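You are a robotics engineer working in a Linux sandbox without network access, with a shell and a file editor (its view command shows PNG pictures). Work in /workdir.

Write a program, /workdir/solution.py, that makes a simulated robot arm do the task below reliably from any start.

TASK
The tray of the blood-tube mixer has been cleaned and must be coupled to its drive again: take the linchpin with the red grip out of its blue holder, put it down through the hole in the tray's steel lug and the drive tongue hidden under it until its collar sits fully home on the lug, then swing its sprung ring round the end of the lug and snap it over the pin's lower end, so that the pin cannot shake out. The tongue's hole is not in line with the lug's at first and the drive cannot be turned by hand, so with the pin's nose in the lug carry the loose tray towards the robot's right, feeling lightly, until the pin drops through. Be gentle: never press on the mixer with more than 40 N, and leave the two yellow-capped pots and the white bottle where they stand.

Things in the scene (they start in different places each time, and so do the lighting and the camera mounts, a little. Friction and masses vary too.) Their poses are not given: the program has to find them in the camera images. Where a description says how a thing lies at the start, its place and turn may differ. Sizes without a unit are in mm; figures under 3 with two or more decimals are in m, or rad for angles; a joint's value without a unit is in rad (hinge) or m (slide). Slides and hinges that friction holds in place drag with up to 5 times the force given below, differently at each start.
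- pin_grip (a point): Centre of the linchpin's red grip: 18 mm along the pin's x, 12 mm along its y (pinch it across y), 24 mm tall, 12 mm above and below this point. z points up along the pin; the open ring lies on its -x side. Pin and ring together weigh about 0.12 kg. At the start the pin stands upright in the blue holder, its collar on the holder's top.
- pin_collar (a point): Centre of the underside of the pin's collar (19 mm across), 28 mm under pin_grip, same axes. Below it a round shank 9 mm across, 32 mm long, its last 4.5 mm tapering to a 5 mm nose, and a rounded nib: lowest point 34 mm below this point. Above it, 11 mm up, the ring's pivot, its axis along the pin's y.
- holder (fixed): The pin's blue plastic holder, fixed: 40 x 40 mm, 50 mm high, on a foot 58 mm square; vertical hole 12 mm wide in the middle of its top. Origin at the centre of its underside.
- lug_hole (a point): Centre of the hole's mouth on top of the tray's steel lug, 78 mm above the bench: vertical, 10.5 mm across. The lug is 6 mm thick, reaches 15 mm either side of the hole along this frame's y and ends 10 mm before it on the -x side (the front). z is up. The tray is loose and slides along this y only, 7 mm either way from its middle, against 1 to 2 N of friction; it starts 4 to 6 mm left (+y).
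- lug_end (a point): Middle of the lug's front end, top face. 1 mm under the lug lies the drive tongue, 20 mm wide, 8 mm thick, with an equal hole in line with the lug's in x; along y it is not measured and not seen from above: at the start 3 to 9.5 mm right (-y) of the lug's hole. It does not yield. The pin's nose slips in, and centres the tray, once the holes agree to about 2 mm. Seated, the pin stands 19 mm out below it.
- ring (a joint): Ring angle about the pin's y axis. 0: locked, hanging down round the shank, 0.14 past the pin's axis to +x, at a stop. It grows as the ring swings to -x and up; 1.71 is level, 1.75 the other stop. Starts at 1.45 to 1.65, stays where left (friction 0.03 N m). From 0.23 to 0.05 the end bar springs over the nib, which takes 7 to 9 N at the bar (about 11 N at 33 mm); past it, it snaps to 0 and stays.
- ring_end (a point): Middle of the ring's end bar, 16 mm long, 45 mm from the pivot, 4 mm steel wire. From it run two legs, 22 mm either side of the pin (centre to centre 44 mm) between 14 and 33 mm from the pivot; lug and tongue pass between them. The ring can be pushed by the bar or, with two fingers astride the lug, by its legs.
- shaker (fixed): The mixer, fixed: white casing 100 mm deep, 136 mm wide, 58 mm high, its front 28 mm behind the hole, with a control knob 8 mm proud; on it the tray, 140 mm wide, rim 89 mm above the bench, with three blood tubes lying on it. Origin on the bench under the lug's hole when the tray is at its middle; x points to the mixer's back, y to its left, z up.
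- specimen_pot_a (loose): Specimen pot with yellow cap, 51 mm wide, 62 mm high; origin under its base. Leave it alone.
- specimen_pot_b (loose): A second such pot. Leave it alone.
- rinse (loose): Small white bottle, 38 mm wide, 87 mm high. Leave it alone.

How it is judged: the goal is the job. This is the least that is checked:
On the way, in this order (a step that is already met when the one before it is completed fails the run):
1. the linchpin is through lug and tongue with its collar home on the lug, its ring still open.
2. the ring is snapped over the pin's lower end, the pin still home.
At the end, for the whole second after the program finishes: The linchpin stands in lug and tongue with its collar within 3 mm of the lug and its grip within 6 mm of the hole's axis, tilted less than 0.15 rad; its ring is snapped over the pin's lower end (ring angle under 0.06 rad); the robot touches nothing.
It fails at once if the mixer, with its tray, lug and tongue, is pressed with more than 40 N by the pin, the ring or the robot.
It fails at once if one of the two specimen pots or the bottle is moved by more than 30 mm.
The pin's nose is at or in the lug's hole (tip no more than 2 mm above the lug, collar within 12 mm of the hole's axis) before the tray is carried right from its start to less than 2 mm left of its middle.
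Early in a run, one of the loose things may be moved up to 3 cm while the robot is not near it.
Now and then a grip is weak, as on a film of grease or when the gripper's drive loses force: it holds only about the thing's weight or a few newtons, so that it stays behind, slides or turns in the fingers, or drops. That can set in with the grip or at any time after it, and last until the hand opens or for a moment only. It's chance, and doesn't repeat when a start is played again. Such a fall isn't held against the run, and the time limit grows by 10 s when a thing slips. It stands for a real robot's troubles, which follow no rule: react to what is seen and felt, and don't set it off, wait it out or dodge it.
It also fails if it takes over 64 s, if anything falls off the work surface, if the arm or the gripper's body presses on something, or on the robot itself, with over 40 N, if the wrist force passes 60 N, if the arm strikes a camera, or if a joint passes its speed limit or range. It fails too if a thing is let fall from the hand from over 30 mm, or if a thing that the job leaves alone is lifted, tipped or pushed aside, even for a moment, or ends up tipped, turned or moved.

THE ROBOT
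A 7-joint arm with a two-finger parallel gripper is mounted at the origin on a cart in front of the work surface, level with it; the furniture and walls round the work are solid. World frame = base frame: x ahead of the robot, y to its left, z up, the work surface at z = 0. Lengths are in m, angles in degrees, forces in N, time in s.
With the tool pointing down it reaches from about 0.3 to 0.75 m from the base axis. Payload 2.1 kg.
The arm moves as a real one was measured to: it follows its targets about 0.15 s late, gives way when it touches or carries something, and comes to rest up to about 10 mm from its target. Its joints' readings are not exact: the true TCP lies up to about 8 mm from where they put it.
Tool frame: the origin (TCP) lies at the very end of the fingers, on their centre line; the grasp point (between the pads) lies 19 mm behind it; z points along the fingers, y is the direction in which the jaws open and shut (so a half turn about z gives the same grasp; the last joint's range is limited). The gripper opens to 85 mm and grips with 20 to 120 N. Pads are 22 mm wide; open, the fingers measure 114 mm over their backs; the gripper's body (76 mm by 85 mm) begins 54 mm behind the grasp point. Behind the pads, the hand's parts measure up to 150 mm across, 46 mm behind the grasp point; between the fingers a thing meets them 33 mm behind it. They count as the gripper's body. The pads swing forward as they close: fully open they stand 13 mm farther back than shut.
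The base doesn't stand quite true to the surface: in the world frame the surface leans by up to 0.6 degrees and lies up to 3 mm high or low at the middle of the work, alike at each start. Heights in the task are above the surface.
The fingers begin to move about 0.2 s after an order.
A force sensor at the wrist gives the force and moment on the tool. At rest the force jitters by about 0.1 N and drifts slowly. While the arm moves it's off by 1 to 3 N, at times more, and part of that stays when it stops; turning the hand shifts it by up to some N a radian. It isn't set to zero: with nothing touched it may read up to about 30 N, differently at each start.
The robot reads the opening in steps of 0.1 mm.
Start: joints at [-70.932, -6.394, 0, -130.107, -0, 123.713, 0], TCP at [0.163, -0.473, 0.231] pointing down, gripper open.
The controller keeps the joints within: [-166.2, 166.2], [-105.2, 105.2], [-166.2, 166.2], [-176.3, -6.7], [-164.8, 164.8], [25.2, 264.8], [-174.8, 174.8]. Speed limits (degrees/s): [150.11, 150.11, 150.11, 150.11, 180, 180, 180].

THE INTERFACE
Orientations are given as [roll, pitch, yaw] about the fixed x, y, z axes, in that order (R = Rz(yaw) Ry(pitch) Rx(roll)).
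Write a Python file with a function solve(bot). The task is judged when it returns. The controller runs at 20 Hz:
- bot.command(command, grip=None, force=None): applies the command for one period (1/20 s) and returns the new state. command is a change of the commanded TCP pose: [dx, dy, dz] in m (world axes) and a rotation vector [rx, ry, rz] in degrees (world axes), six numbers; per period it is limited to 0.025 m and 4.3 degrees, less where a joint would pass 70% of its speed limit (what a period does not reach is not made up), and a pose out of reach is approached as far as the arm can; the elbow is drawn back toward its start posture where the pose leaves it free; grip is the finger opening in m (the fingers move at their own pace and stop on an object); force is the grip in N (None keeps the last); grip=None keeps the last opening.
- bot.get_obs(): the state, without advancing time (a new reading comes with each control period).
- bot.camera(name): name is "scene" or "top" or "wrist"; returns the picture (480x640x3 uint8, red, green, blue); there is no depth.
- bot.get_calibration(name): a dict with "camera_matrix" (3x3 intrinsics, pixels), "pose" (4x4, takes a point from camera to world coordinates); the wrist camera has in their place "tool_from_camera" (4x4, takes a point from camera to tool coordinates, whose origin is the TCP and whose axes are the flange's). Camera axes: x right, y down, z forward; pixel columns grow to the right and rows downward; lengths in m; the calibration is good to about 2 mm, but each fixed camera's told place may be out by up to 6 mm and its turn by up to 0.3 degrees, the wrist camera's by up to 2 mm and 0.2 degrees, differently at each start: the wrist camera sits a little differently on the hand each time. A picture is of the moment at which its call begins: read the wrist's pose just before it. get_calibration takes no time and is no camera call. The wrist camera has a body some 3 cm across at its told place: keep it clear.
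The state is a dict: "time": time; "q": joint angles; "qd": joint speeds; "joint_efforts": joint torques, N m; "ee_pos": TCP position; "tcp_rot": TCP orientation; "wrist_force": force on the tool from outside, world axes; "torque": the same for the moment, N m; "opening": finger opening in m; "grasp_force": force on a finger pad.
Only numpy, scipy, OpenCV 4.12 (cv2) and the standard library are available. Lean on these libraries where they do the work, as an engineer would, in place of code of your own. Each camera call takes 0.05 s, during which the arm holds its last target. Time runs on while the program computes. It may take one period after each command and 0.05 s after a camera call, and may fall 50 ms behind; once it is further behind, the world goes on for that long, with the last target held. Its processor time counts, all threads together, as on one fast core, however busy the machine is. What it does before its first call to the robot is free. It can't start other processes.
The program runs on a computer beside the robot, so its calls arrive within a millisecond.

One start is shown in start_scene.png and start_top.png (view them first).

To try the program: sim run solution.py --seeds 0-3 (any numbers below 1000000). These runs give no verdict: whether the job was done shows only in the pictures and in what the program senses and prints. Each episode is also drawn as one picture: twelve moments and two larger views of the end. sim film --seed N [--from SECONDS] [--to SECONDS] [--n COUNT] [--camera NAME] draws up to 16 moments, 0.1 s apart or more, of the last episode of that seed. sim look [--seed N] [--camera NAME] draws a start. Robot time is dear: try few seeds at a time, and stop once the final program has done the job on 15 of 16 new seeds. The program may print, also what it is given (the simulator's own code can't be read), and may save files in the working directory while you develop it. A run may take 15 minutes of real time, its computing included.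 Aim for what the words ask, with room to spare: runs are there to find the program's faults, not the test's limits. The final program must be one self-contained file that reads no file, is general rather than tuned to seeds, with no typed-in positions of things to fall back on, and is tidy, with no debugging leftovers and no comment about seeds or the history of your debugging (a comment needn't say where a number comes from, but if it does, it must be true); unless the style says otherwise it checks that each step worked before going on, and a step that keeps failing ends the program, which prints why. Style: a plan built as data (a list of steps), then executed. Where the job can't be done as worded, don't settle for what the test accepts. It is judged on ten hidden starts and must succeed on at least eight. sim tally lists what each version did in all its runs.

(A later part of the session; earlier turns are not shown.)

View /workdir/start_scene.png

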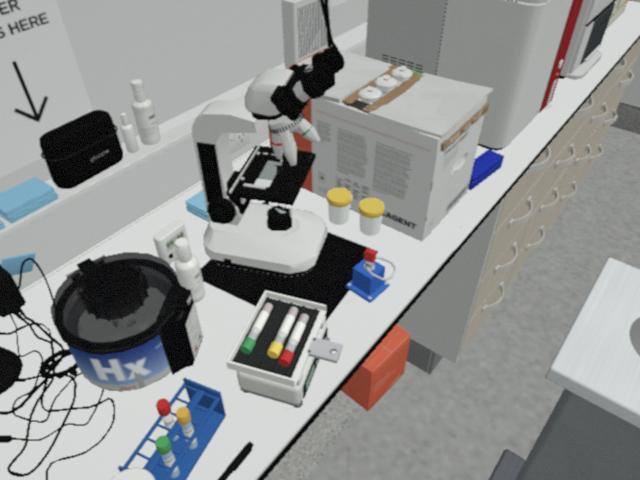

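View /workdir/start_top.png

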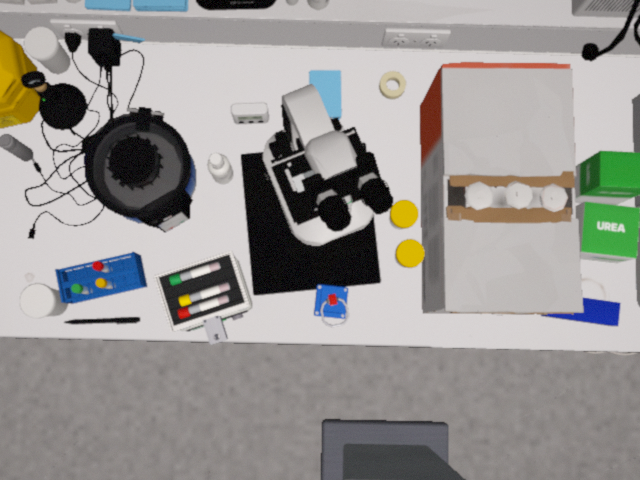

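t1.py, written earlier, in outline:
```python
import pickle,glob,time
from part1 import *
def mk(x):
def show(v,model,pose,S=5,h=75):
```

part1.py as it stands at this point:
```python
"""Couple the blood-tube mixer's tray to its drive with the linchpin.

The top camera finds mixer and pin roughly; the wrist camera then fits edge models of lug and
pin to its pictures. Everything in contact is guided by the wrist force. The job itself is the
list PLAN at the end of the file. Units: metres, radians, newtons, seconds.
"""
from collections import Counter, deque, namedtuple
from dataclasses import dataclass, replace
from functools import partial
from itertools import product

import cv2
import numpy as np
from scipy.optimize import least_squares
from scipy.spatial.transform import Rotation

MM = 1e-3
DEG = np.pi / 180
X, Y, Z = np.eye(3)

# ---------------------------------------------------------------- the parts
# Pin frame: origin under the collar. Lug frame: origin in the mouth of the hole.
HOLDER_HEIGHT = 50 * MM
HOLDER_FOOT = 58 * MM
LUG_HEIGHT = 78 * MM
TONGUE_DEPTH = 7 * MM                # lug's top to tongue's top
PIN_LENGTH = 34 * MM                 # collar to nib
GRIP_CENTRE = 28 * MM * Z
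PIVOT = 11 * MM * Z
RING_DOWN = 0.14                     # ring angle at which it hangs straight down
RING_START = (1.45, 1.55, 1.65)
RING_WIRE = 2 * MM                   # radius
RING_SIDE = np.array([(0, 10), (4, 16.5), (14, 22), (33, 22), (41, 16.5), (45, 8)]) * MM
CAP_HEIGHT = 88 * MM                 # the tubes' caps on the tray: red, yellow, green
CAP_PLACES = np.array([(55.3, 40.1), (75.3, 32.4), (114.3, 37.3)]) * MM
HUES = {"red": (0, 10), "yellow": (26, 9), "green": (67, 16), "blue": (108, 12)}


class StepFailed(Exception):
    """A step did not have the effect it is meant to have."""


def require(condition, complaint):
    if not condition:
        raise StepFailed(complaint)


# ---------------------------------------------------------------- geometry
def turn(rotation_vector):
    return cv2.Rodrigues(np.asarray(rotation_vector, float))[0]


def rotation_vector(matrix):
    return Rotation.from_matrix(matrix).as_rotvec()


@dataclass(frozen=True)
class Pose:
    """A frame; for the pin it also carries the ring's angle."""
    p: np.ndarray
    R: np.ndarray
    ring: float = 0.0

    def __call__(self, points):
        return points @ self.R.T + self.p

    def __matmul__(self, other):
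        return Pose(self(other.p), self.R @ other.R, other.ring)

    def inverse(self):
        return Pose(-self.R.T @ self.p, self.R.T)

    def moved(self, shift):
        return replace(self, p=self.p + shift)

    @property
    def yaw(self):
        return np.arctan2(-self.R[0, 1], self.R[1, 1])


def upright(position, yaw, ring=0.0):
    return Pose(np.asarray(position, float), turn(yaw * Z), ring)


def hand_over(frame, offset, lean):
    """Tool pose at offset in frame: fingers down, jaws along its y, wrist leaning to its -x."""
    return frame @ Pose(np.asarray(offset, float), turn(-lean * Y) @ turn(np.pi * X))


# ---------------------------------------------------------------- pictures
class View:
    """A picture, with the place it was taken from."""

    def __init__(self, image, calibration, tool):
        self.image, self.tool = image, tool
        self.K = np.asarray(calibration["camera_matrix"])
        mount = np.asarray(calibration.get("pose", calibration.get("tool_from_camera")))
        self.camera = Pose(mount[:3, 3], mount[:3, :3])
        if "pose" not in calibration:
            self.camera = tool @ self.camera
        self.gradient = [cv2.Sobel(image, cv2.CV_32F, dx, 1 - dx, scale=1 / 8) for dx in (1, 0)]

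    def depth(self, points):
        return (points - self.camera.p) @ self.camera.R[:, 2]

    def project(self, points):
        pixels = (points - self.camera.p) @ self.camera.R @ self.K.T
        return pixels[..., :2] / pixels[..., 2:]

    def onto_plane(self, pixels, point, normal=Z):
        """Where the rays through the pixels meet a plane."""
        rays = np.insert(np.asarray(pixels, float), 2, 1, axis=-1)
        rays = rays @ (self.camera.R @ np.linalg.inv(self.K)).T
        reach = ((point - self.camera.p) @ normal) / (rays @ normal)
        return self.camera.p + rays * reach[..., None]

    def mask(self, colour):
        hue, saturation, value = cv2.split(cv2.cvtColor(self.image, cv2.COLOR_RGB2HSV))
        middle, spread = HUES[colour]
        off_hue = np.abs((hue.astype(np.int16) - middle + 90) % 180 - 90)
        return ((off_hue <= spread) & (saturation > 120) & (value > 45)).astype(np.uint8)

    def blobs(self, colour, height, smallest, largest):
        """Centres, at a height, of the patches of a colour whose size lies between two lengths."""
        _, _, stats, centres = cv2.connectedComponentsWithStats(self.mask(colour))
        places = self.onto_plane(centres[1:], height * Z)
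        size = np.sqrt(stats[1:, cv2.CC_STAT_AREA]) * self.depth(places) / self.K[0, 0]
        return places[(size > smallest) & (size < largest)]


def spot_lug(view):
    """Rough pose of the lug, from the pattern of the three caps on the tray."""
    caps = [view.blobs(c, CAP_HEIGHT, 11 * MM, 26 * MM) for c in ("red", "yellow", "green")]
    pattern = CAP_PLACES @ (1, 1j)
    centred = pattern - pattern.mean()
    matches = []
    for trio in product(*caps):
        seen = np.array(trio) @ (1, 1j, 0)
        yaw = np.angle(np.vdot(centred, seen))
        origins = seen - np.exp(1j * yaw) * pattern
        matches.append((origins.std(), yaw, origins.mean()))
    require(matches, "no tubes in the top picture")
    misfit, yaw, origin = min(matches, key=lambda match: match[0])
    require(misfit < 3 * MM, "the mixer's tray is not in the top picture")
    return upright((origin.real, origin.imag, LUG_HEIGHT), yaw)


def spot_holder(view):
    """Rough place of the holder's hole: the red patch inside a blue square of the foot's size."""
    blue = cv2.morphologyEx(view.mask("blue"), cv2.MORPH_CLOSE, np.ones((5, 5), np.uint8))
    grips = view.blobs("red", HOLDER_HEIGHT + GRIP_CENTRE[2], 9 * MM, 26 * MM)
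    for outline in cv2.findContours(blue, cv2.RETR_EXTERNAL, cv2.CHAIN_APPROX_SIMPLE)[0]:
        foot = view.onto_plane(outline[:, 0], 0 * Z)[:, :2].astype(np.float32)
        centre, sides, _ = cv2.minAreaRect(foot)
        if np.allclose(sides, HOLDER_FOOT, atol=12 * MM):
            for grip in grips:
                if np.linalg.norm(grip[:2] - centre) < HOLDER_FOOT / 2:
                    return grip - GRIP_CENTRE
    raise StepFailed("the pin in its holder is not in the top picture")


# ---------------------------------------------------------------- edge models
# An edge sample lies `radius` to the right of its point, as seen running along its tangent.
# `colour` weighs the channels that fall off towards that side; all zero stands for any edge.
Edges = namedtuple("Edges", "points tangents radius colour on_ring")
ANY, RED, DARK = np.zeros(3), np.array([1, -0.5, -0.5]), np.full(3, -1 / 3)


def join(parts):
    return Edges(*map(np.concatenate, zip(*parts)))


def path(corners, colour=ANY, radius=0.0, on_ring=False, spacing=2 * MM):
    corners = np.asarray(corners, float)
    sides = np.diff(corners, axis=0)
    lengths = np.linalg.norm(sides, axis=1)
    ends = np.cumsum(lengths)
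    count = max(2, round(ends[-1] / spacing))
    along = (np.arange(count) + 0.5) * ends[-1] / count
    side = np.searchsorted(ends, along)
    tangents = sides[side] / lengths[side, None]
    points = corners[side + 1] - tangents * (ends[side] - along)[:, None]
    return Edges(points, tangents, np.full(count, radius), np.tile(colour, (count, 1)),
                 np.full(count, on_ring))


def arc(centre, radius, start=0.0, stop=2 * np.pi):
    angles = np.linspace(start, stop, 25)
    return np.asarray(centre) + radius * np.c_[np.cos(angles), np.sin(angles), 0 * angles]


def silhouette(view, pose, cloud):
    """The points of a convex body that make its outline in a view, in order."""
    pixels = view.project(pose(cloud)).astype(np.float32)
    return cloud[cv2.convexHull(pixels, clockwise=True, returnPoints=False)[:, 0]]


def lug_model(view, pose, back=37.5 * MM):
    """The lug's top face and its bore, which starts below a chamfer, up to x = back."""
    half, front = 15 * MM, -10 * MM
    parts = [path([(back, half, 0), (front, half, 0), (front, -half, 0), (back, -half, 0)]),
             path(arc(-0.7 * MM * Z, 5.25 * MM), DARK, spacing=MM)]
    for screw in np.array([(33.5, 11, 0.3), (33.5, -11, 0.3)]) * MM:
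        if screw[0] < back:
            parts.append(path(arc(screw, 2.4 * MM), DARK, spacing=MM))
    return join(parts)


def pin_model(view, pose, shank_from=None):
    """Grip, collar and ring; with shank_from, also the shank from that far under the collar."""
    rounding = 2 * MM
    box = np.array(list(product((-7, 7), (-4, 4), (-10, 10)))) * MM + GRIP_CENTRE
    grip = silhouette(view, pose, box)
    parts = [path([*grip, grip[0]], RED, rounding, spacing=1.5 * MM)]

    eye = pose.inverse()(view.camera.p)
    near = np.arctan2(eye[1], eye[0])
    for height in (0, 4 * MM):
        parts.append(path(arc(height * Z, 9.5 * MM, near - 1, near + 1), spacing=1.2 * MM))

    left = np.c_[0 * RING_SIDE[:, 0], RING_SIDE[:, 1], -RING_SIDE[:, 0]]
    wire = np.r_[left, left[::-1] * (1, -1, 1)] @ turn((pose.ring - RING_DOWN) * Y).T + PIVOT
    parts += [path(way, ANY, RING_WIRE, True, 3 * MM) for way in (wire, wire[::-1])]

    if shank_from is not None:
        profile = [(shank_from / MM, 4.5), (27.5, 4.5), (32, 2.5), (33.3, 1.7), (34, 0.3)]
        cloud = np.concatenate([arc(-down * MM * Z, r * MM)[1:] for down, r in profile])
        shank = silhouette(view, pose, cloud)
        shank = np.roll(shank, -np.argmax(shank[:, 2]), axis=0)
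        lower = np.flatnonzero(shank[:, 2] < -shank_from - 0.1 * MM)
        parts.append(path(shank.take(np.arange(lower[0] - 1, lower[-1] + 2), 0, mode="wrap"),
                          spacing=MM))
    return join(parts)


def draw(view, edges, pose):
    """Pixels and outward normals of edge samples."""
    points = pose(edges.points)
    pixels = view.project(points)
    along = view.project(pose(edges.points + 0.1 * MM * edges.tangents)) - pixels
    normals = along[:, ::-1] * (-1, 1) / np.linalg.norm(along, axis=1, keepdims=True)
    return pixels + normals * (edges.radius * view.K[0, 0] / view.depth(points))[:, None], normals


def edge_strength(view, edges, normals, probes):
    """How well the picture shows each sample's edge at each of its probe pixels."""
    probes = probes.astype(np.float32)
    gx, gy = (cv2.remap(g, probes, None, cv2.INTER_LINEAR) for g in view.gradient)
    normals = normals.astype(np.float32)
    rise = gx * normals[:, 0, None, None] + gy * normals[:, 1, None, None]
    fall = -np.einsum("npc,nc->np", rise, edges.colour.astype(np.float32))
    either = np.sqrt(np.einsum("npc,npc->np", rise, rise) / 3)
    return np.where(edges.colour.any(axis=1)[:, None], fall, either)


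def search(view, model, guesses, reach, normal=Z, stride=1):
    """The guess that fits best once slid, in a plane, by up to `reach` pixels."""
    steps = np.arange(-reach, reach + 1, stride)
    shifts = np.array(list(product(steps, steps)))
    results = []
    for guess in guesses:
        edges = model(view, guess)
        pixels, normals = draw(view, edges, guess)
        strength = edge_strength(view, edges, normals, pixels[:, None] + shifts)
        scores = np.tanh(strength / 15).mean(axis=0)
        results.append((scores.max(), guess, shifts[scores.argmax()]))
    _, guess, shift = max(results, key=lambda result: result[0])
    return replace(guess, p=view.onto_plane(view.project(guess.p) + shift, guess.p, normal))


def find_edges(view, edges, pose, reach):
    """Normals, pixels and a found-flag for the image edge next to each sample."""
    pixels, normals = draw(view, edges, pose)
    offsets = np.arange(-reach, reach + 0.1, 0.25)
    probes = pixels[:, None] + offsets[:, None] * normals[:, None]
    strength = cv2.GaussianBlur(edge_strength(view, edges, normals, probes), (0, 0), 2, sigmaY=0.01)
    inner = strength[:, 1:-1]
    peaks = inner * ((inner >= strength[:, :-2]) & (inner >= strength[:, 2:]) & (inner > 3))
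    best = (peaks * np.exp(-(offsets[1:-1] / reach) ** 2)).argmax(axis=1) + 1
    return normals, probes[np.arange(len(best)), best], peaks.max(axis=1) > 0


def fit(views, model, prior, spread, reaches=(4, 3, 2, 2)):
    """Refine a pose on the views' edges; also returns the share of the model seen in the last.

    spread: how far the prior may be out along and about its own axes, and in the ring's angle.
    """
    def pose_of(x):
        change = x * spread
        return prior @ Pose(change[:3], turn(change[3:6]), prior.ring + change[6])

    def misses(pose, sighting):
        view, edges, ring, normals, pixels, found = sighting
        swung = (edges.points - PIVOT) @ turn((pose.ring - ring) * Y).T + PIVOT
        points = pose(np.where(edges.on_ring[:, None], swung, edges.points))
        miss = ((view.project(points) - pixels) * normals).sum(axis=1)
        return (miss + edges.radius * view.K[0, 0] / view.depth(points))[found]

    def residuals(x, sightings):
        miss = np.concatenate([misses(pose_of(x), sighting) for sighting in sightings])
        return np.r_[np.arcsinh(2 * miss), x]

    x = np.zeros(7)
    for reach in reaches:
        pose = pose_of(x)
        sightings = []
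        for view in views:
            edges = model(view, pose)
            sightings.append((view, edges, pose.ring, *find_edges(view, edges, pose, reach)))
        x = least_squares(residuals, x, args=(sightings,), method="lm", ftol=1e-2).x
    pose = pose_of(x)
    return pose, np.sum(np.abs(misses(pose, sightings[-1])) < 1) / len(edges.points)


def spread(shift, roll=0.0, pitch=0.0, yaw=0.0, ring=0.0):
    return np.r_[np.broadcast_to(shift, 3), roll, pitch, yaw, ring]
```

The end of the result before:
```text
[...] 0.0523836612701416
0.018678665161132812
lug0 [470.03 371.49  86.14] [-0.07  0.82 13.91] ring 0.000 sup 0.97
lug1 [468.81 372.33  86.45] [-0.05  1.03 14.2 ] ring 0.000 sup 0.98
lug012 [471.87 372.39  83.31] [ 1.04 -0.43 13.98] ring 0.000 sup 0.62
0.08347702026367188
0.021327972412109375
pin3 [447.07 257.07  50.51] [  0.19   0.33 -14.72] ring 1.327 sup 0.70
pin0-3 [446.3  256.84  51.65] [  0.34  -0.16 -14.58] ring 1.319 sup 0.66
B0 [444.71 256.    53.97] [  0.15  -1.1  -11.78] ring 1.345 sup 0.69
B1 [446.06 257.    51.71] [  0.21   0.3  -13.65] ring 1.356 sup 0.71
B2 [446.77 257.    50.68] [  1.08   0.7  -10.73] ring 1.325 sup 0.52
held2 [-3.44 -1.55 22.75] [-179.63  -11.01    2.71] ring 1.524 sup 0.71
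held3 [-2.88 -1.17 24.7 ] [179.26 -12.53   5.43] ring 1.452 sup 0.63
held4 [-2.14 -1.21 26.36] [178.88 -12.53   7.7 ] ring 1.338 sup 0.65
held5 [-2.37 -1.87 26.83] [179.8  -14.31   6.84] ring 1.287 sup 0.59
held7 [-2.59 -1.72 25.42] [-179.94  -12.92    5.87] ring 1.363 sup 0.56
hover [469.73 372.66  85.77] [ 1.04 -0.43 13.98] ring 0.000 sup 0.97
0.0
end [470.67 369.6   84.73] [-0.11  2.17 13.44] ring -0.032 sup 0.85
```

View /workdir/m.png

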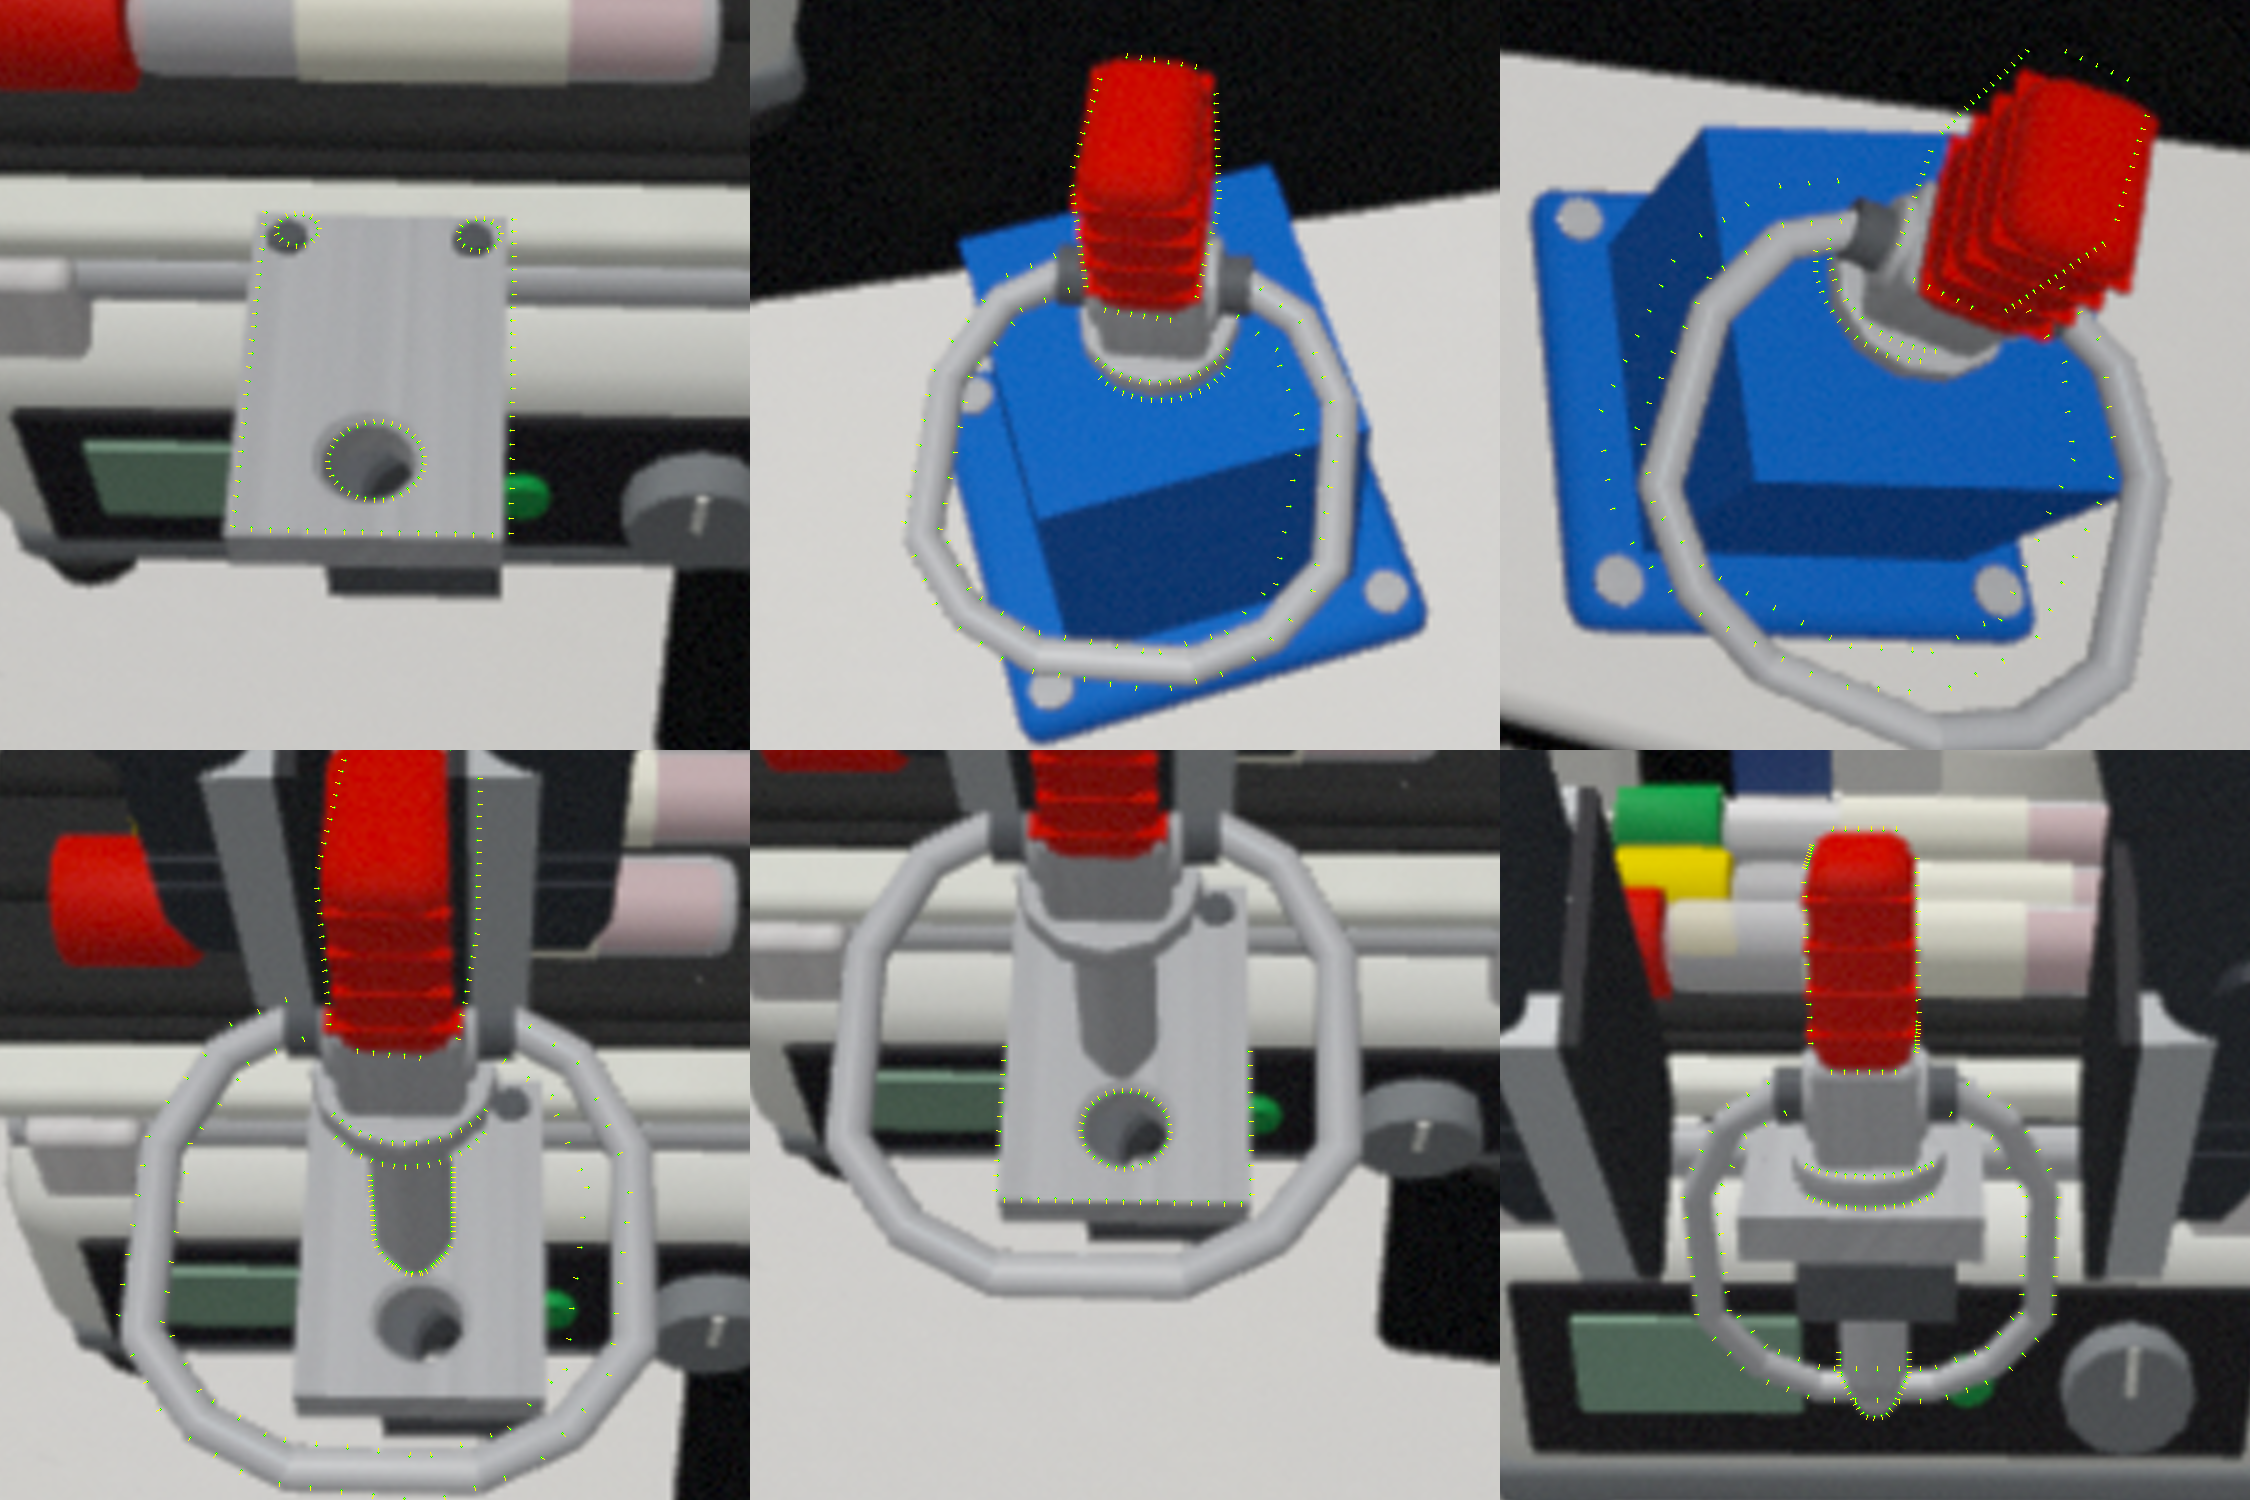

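```bash
cd /workdir; cat > t2.py <<'E'
from t1 import *
A=[mk(x) for x in pickle.load(open('data/e1.pkl','rb'))[1]];B=[mk(x) for x in pickle.load(open('data/e2.pkl','rb'))[1]]
ims=[]
sp=spread(8*MM,.5*DEG,.5*DEG,5*DEG,.1)
for v in (A[3],A[1],B[1]):
    P=upright(np.array([442.5,257,54.8])*MM,-4*DEG,1.6)
    P=search(v,pin_model,[P],5);ims.append(show(v,pin_model,P))
    r=fit([v],pin_model,P,sp);pr('',r);ims.append(show(v,pin_model,r[0]))
cv2.imwrite('m.png',np.vstack([np.hstack(ims[::2]),np.hstack(ims[1::2])]))
E
python3 t2.py
```

View /workdir/m.png

```text
 [443.27 256.67  56.81] [ 0.18 -0.37 -8.97] ring 1.558 sup 0.83
 [442.57 256.5   54.64] [-0.46 -1.29 -1.11] ring 1.564 sup 0.49
 [442.56 256.88  56.66] [ 0.12 -0.57 -8.87] ring 1.568 sup 0.89
```

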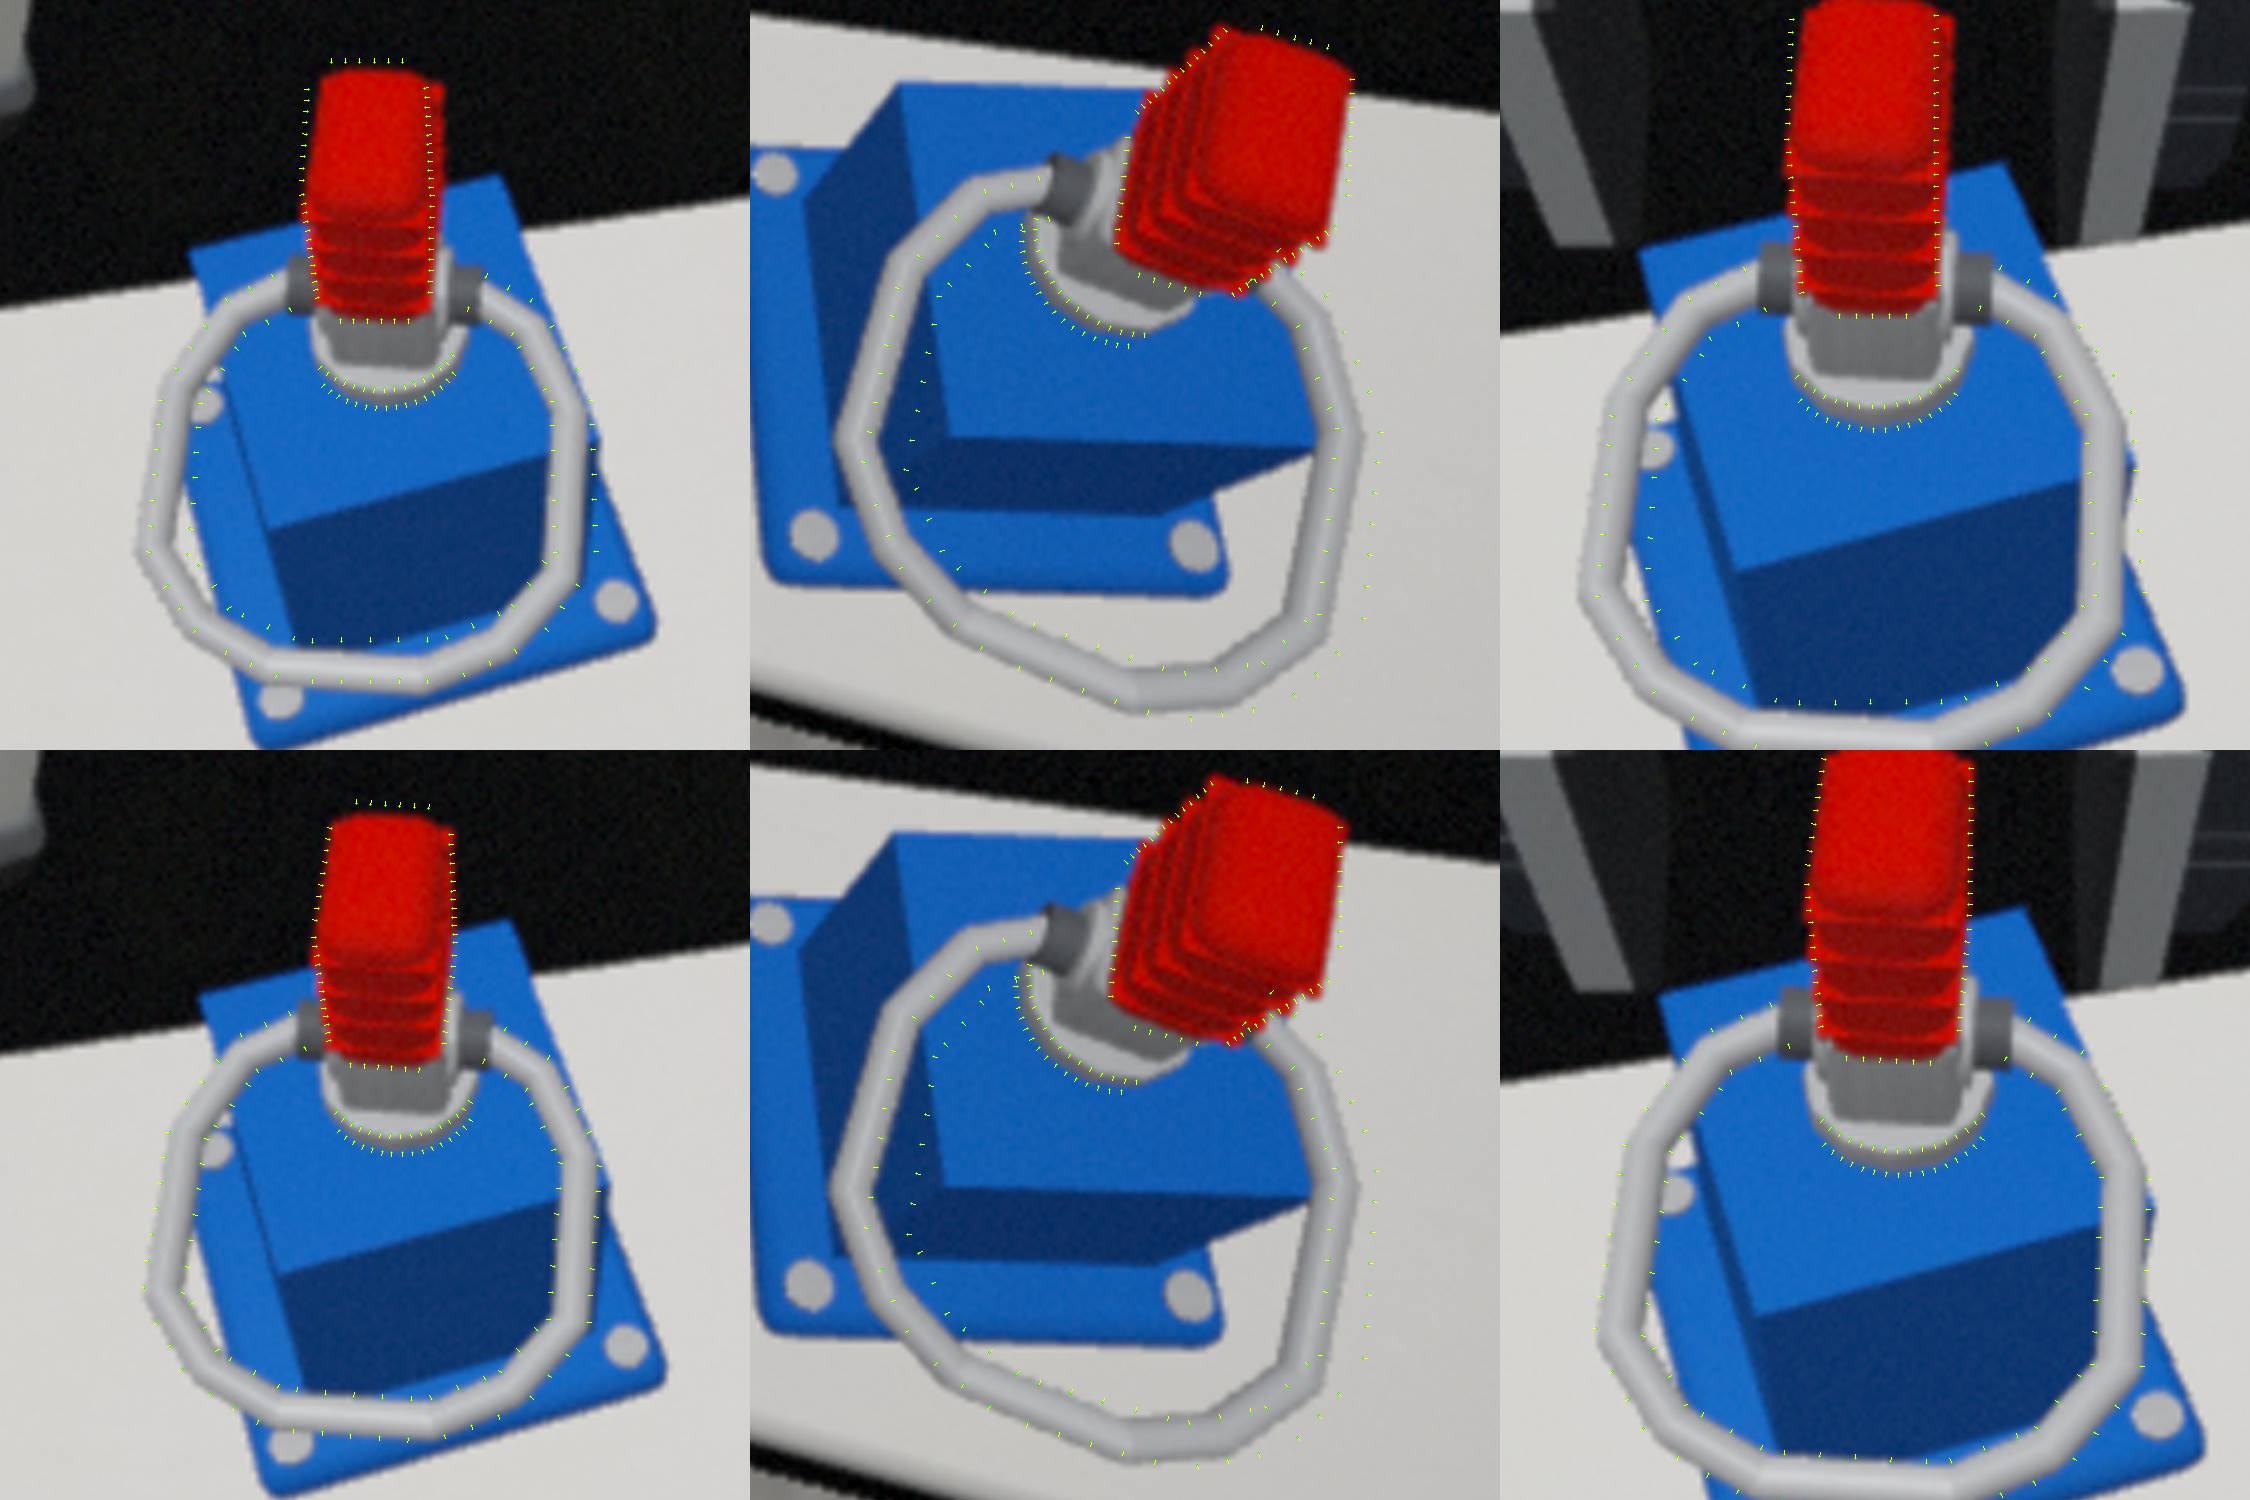

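```bash
cd /workdir; python3 - <<'E'
s=open('part1.py').read()
a=s.index('def edge_strength'); b=s.index('def search')
s=s[:a]+'''def edge_strength(view, edges, pose, normals, probes):
    """How well the picture shows each sample's edge at each of its probe pixels."""
    def rise(at, across):
        gx, gy = (cv2.remap(g, np.float32(at), None, cv2.INTER_LINEAR) for g in view.gradient)
        across = np.float32(across)[:, :, None, None]
        return gx * across[:, 0] + gy * across[:, 1]

    def size(change):
        return np.sqrt(np.einsum("npc,npc->np", change, change) / 3)

    change = rise(probes, normals)
    fall = -np.einsum("npc,nc->np", change, np.float32(edges.colour))
    strength = np.where(edges.colour.any(axis=1)[:, None], fall, size(change))
    wire = edges.on_ring
    if wire.any():                   # an edge of the wire counts only with its opposite edge
        width = 2 * RING_WIRE * view.K[0, 0] / view.depth(pose(edges.points[wire]))
        opposite = probes[wire] - (normals[wire] * width[:, None])[:, None]
        strength[wire] = np.sqrt(strength[wire] * size(rise(opposite, normals[wire])))
    return strength


'''+s[b:]
s=s.replace("edge_strength(view, edges, normals, pixels[:, None] + shifts)","edge_strength(view, edges, guess, normals, pixels[:, None] + shifts)")
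s=s.replace("    strength = cv2.GaussianBlur(edge_strength(view, edges, normals, probes), (0, 0), 2, sigmaY=0.01)\n","    strength = gaussian_filter1d(edge_strength(view, edges, pose, normals, probes), 2)\n")
s=s.replace("from scipy.optimize","from scipy.ndimage import gaussian_filter1d\nfrom scipy.optimize")
a=s.index('def fit('); b=s.index('def spread')
s=s[:a]+'''def fit(view, model, prior, doubt):
    """Refine a pose on the view's edges; also returns the share of the model found in place."""
    def pose_of(x):
        change = x * doubt
        return prior @ Pose(change[:3], turn(change[3:6]), prior.ring + change[6])

    def misses(x):
        pose = pose_of(x)
        swung = (edges.points - PIVOT) @ turn((pose.ring - drawn.ring) * Y).T + PIVOT
        points = pose(np.where(edges.on_ring[:, None], swung, edges.points))
        miss = ((view.project(points) - pixels) * normals).sum(axis=1)
        return (miss + edges.radius * view.K[0, 0] / view.depth(points))[found]

    best = np.zeros(7)
    for reach in (6, 4, 3, 2, 2):
        drawn = pose_of(best)
        edges = model(view, drawn)
        normals, pixels, found = find_edges(view, edges, drawn, reach)
        best = least_squares(lambda x: np.r_[np.arcsinh(2 * misses(x)), x], best,
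                             method="lm", ftol=1e-2).x
    return pose_of(best), np.sum(np.abs(misses(best)) < 1) / len(found)


def spread(shift, roll=0.0, pitch=0.0, yaw=0.0, ring=0.0):
    """How far a prior pose may be out along and about its own axes, and in the ring's angle."""
    return np.r_[np.broadcast_to(shift, 3), roll, pitch, yaw, ring]
'''
s=s.replace("rounding = 2 * MM","rounding = 3 * MM").replace("product((-7, 7), (-4, 4), (-10, 10))","product((-6, 6), (-3, 3), (-9.3, 9))")
s=s.replace("(0, 4 * MM):","(0, 3.2 * MM):").replace("(4, 16.5)","(4.5, 17)").replace("(41, 16.5)","(41, 17)")
open('part1.py','w').write(s)
E
cat > t2.py <<'E'
from t1 import *
A=[mk(x) for x in pickle.load(open('data/e1.pkl','rb'))[1]];B=[mk(x) for x in pickle.load(open('data/e2.pkl','rb'))[1]]
ims=[]
sp=spread(8*MM,.5*DEG,.5*DEG,5*DEG,.1)
for v in (A[2],A[3],A[1],B[0],B[1],B[2]):
  for z in (.046,.056,.066):
    g=v.blobs('red',z+.028,.009,.035);g=g[np.argmin(np.linalg.norm(g-[.44,.257,.08],axis=1))]
    t=time.time();P=search(v,pin_model,[upright(g-GRIP_CENTRE,y*DEG,a) for y in range(-60,61,5) for a in RING_START],4,stride=2)
    r=fit(v,pin_model,P,sp);pr('%.2f'%(time.time()-t),r)
  if v in (A[3],A[1]): ims.append(show(v,pin_model,r[0]))
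held=B[2].tool.inverse()@r[0]
for i,sf in ((2,None),(3,.014),(4,.014),(5,None),(6,None),(7,None)):
    m=partial(pin_model,shank_from=sf)
    r=fit(B[i],m,B[i].tool@held,spread(3*MM,.5*DEG,5*DEG,1*DEG,.1));pr('held%d'%i,(B[i].tool.inverse()@r[0],r[1]));pr('   world',r)
    if i in (4,7): ims.append(show(B[i],m,r[0],4,94)[:750,:750])
lug=upright(np.array([469,372.5,86.3])*MM,14*DEG)
m=partial(pin_model,shank_from=.024)
for v in (B[9],B[13]):
  P=search(v,m,[replace(lug.moved(lug.R@[0,-.0042,0]),ring=a) for a in np.arange(0,1.75,.1)],6,stride=2);print(P.ring)
  r=fit(v,m,P,spread(2*MM,2*DEG,3*DEG,5*DEG,.2));pr('end',r);ims.append(show(v,m,r[0]))
  ml=partial(lug_model,back=.0);pr(' lug',fit(v,ml,search(v,ml,[lug.moved(lug.R@[0,-.0042,0])],5),spread(2*MM)))
cv2.imwrite('m.png',np.vstack([np.hstack(ims[::2]),np.hstack(ims[1::2])]))
E
python3 t2.py
```

View /workdir/m.png

```text
0.12 [443.91 256.03  57.47] [-0.18 -0.89 -9.39] ring 1.535 sup 0.84
0.11 [443.94 256.02  57.43] [-0.2  -0.85 -9.38] ring 1.529 sup 0.80
0.11 [443.85 256.02  57.56] [-0.19 -0.92 -9.25] ring 1.544 sup 0.80
0.12 [446.66 257.07  51.28] [  0.07   0.25 -15.95] ring 1.245 sup 0.82
0.13 [443.61 256.55  56.74] [-0.12 -1.3  -8.88] ring 1.569 sup 0.86
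0.14 [440.28 256.81  61.91] [ 0.83 -1.18 -9.44] ring 1.315 sup 0.72
0.13 [442.67 257.11  55.3 ] [ 0.48  0.64 -7.81] ring 1.500 sup 0.65
0.12 [441.81 257.61  57.09] [-0.05  0.56 -7.26] ring 1.455 sup 0.81
0.13 [438.93 260.33  64.5 ] [ -1.24  -0.51 -14.53] ring 1.667 sup 0.64
0.15 [443.77 255.66  56.85] [-0.58 -1.03 -9.64] ring 1.521 sup 0.85
0.14 [443.55 255.66  57.28] [-0.58 -0.85 -9.54] ring 1.515 sup 0.87
0.13 [443.61 255.65  57.14] [-0.6  -1.07 -9.57] ring 1.530 sup 0.86
0.14 [450.21 256.81  45.96] [ -0.77   0.24 -13.77] ring 1.633 sup 0.68
0.13 [443.1  256.83  56.35] [-0.04 -1.57 -8.89] ring 1.576 sup 0.90
0.14 [439.58 257.08  61.15] [ 0.45 -1.81 -9.19] ring 1.389 sup 0.79
0.12 [451.87 257.18  47.01] [-1.01  0.41 -0.43] ring 1.545 sup 0.72
0.12 [443.03 256.98  56.29] [ 0.56 -1.36 -5.28] ring 1.577 sup 0.87
0.13 [438.99 258.15  61.1 ] [-0.29 -0.5  -1.75] ring 1.316 sup 0.55
held2 [-7.28 -2.03 12.65] [179.49  -4.43  -1.8 ] ring 1.352 sup 0.56
   world [438.7  258.    63.07] [-0.83 -7.63 -2.19] ring 1.352 sup 0.56
held3 [-7.16 -1.71 14.66] [178.34 -10.71  -0.13] ring 1.351 sup 0.65
   world [440.16 257.65 109.6 ] [-1.74 -1.55 -3.86] ring 1.351 sup 0.65
held4 [-4.29 -1.81 21.08] [178.69 -11.6   -0.69] ring 1.549 sup 0.75
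   world [473.6  374.91 126.39] [-1.68 -0.07 15.12] ring 1.549 sup 0.75
held5 [-4.38 -1.97 20.5 ] [178.92 -10.19  -0.49] ring 1.584 sup 0.76
   world [470.52 373.08 110.38] [-0.99 -1.98 14.5 ] ring 1.584 sup 0.76
held6 [-4.46 -1.82 20.34] [178.59  -9.59  -0.18] ring 1.604 sup 0.79
   world [472.82 368.46 107.01] [-1.24 -2.24 13.31] ring 1.604 sup 0.79
held7 [-4.42 -1.9  20.12] [178.9   -9.9   -0.52] ring 1.591 sup 0.80
   world [471.88 368.99  85.78] [-1.03 -2.   14.4 ] ring 1.591 sup 0.80
1.7000000000000002
end [471.37 369.28  83.55] [ 0.45  1.8  13.13] ring 1.664 sup 0.79
 lug [466.36 367.73  85.1 ] [ 0.  0. 14.] ring 0.000 sup 0.62
0.0
end [468.76 369.11  85.63] [-0.05  1.04 13.56] ring -0.031 sup 0.93
 lug [466.41 369.23  85.6 ] [ 0.  0. 14.] ring 0.000 sup 0.67
```

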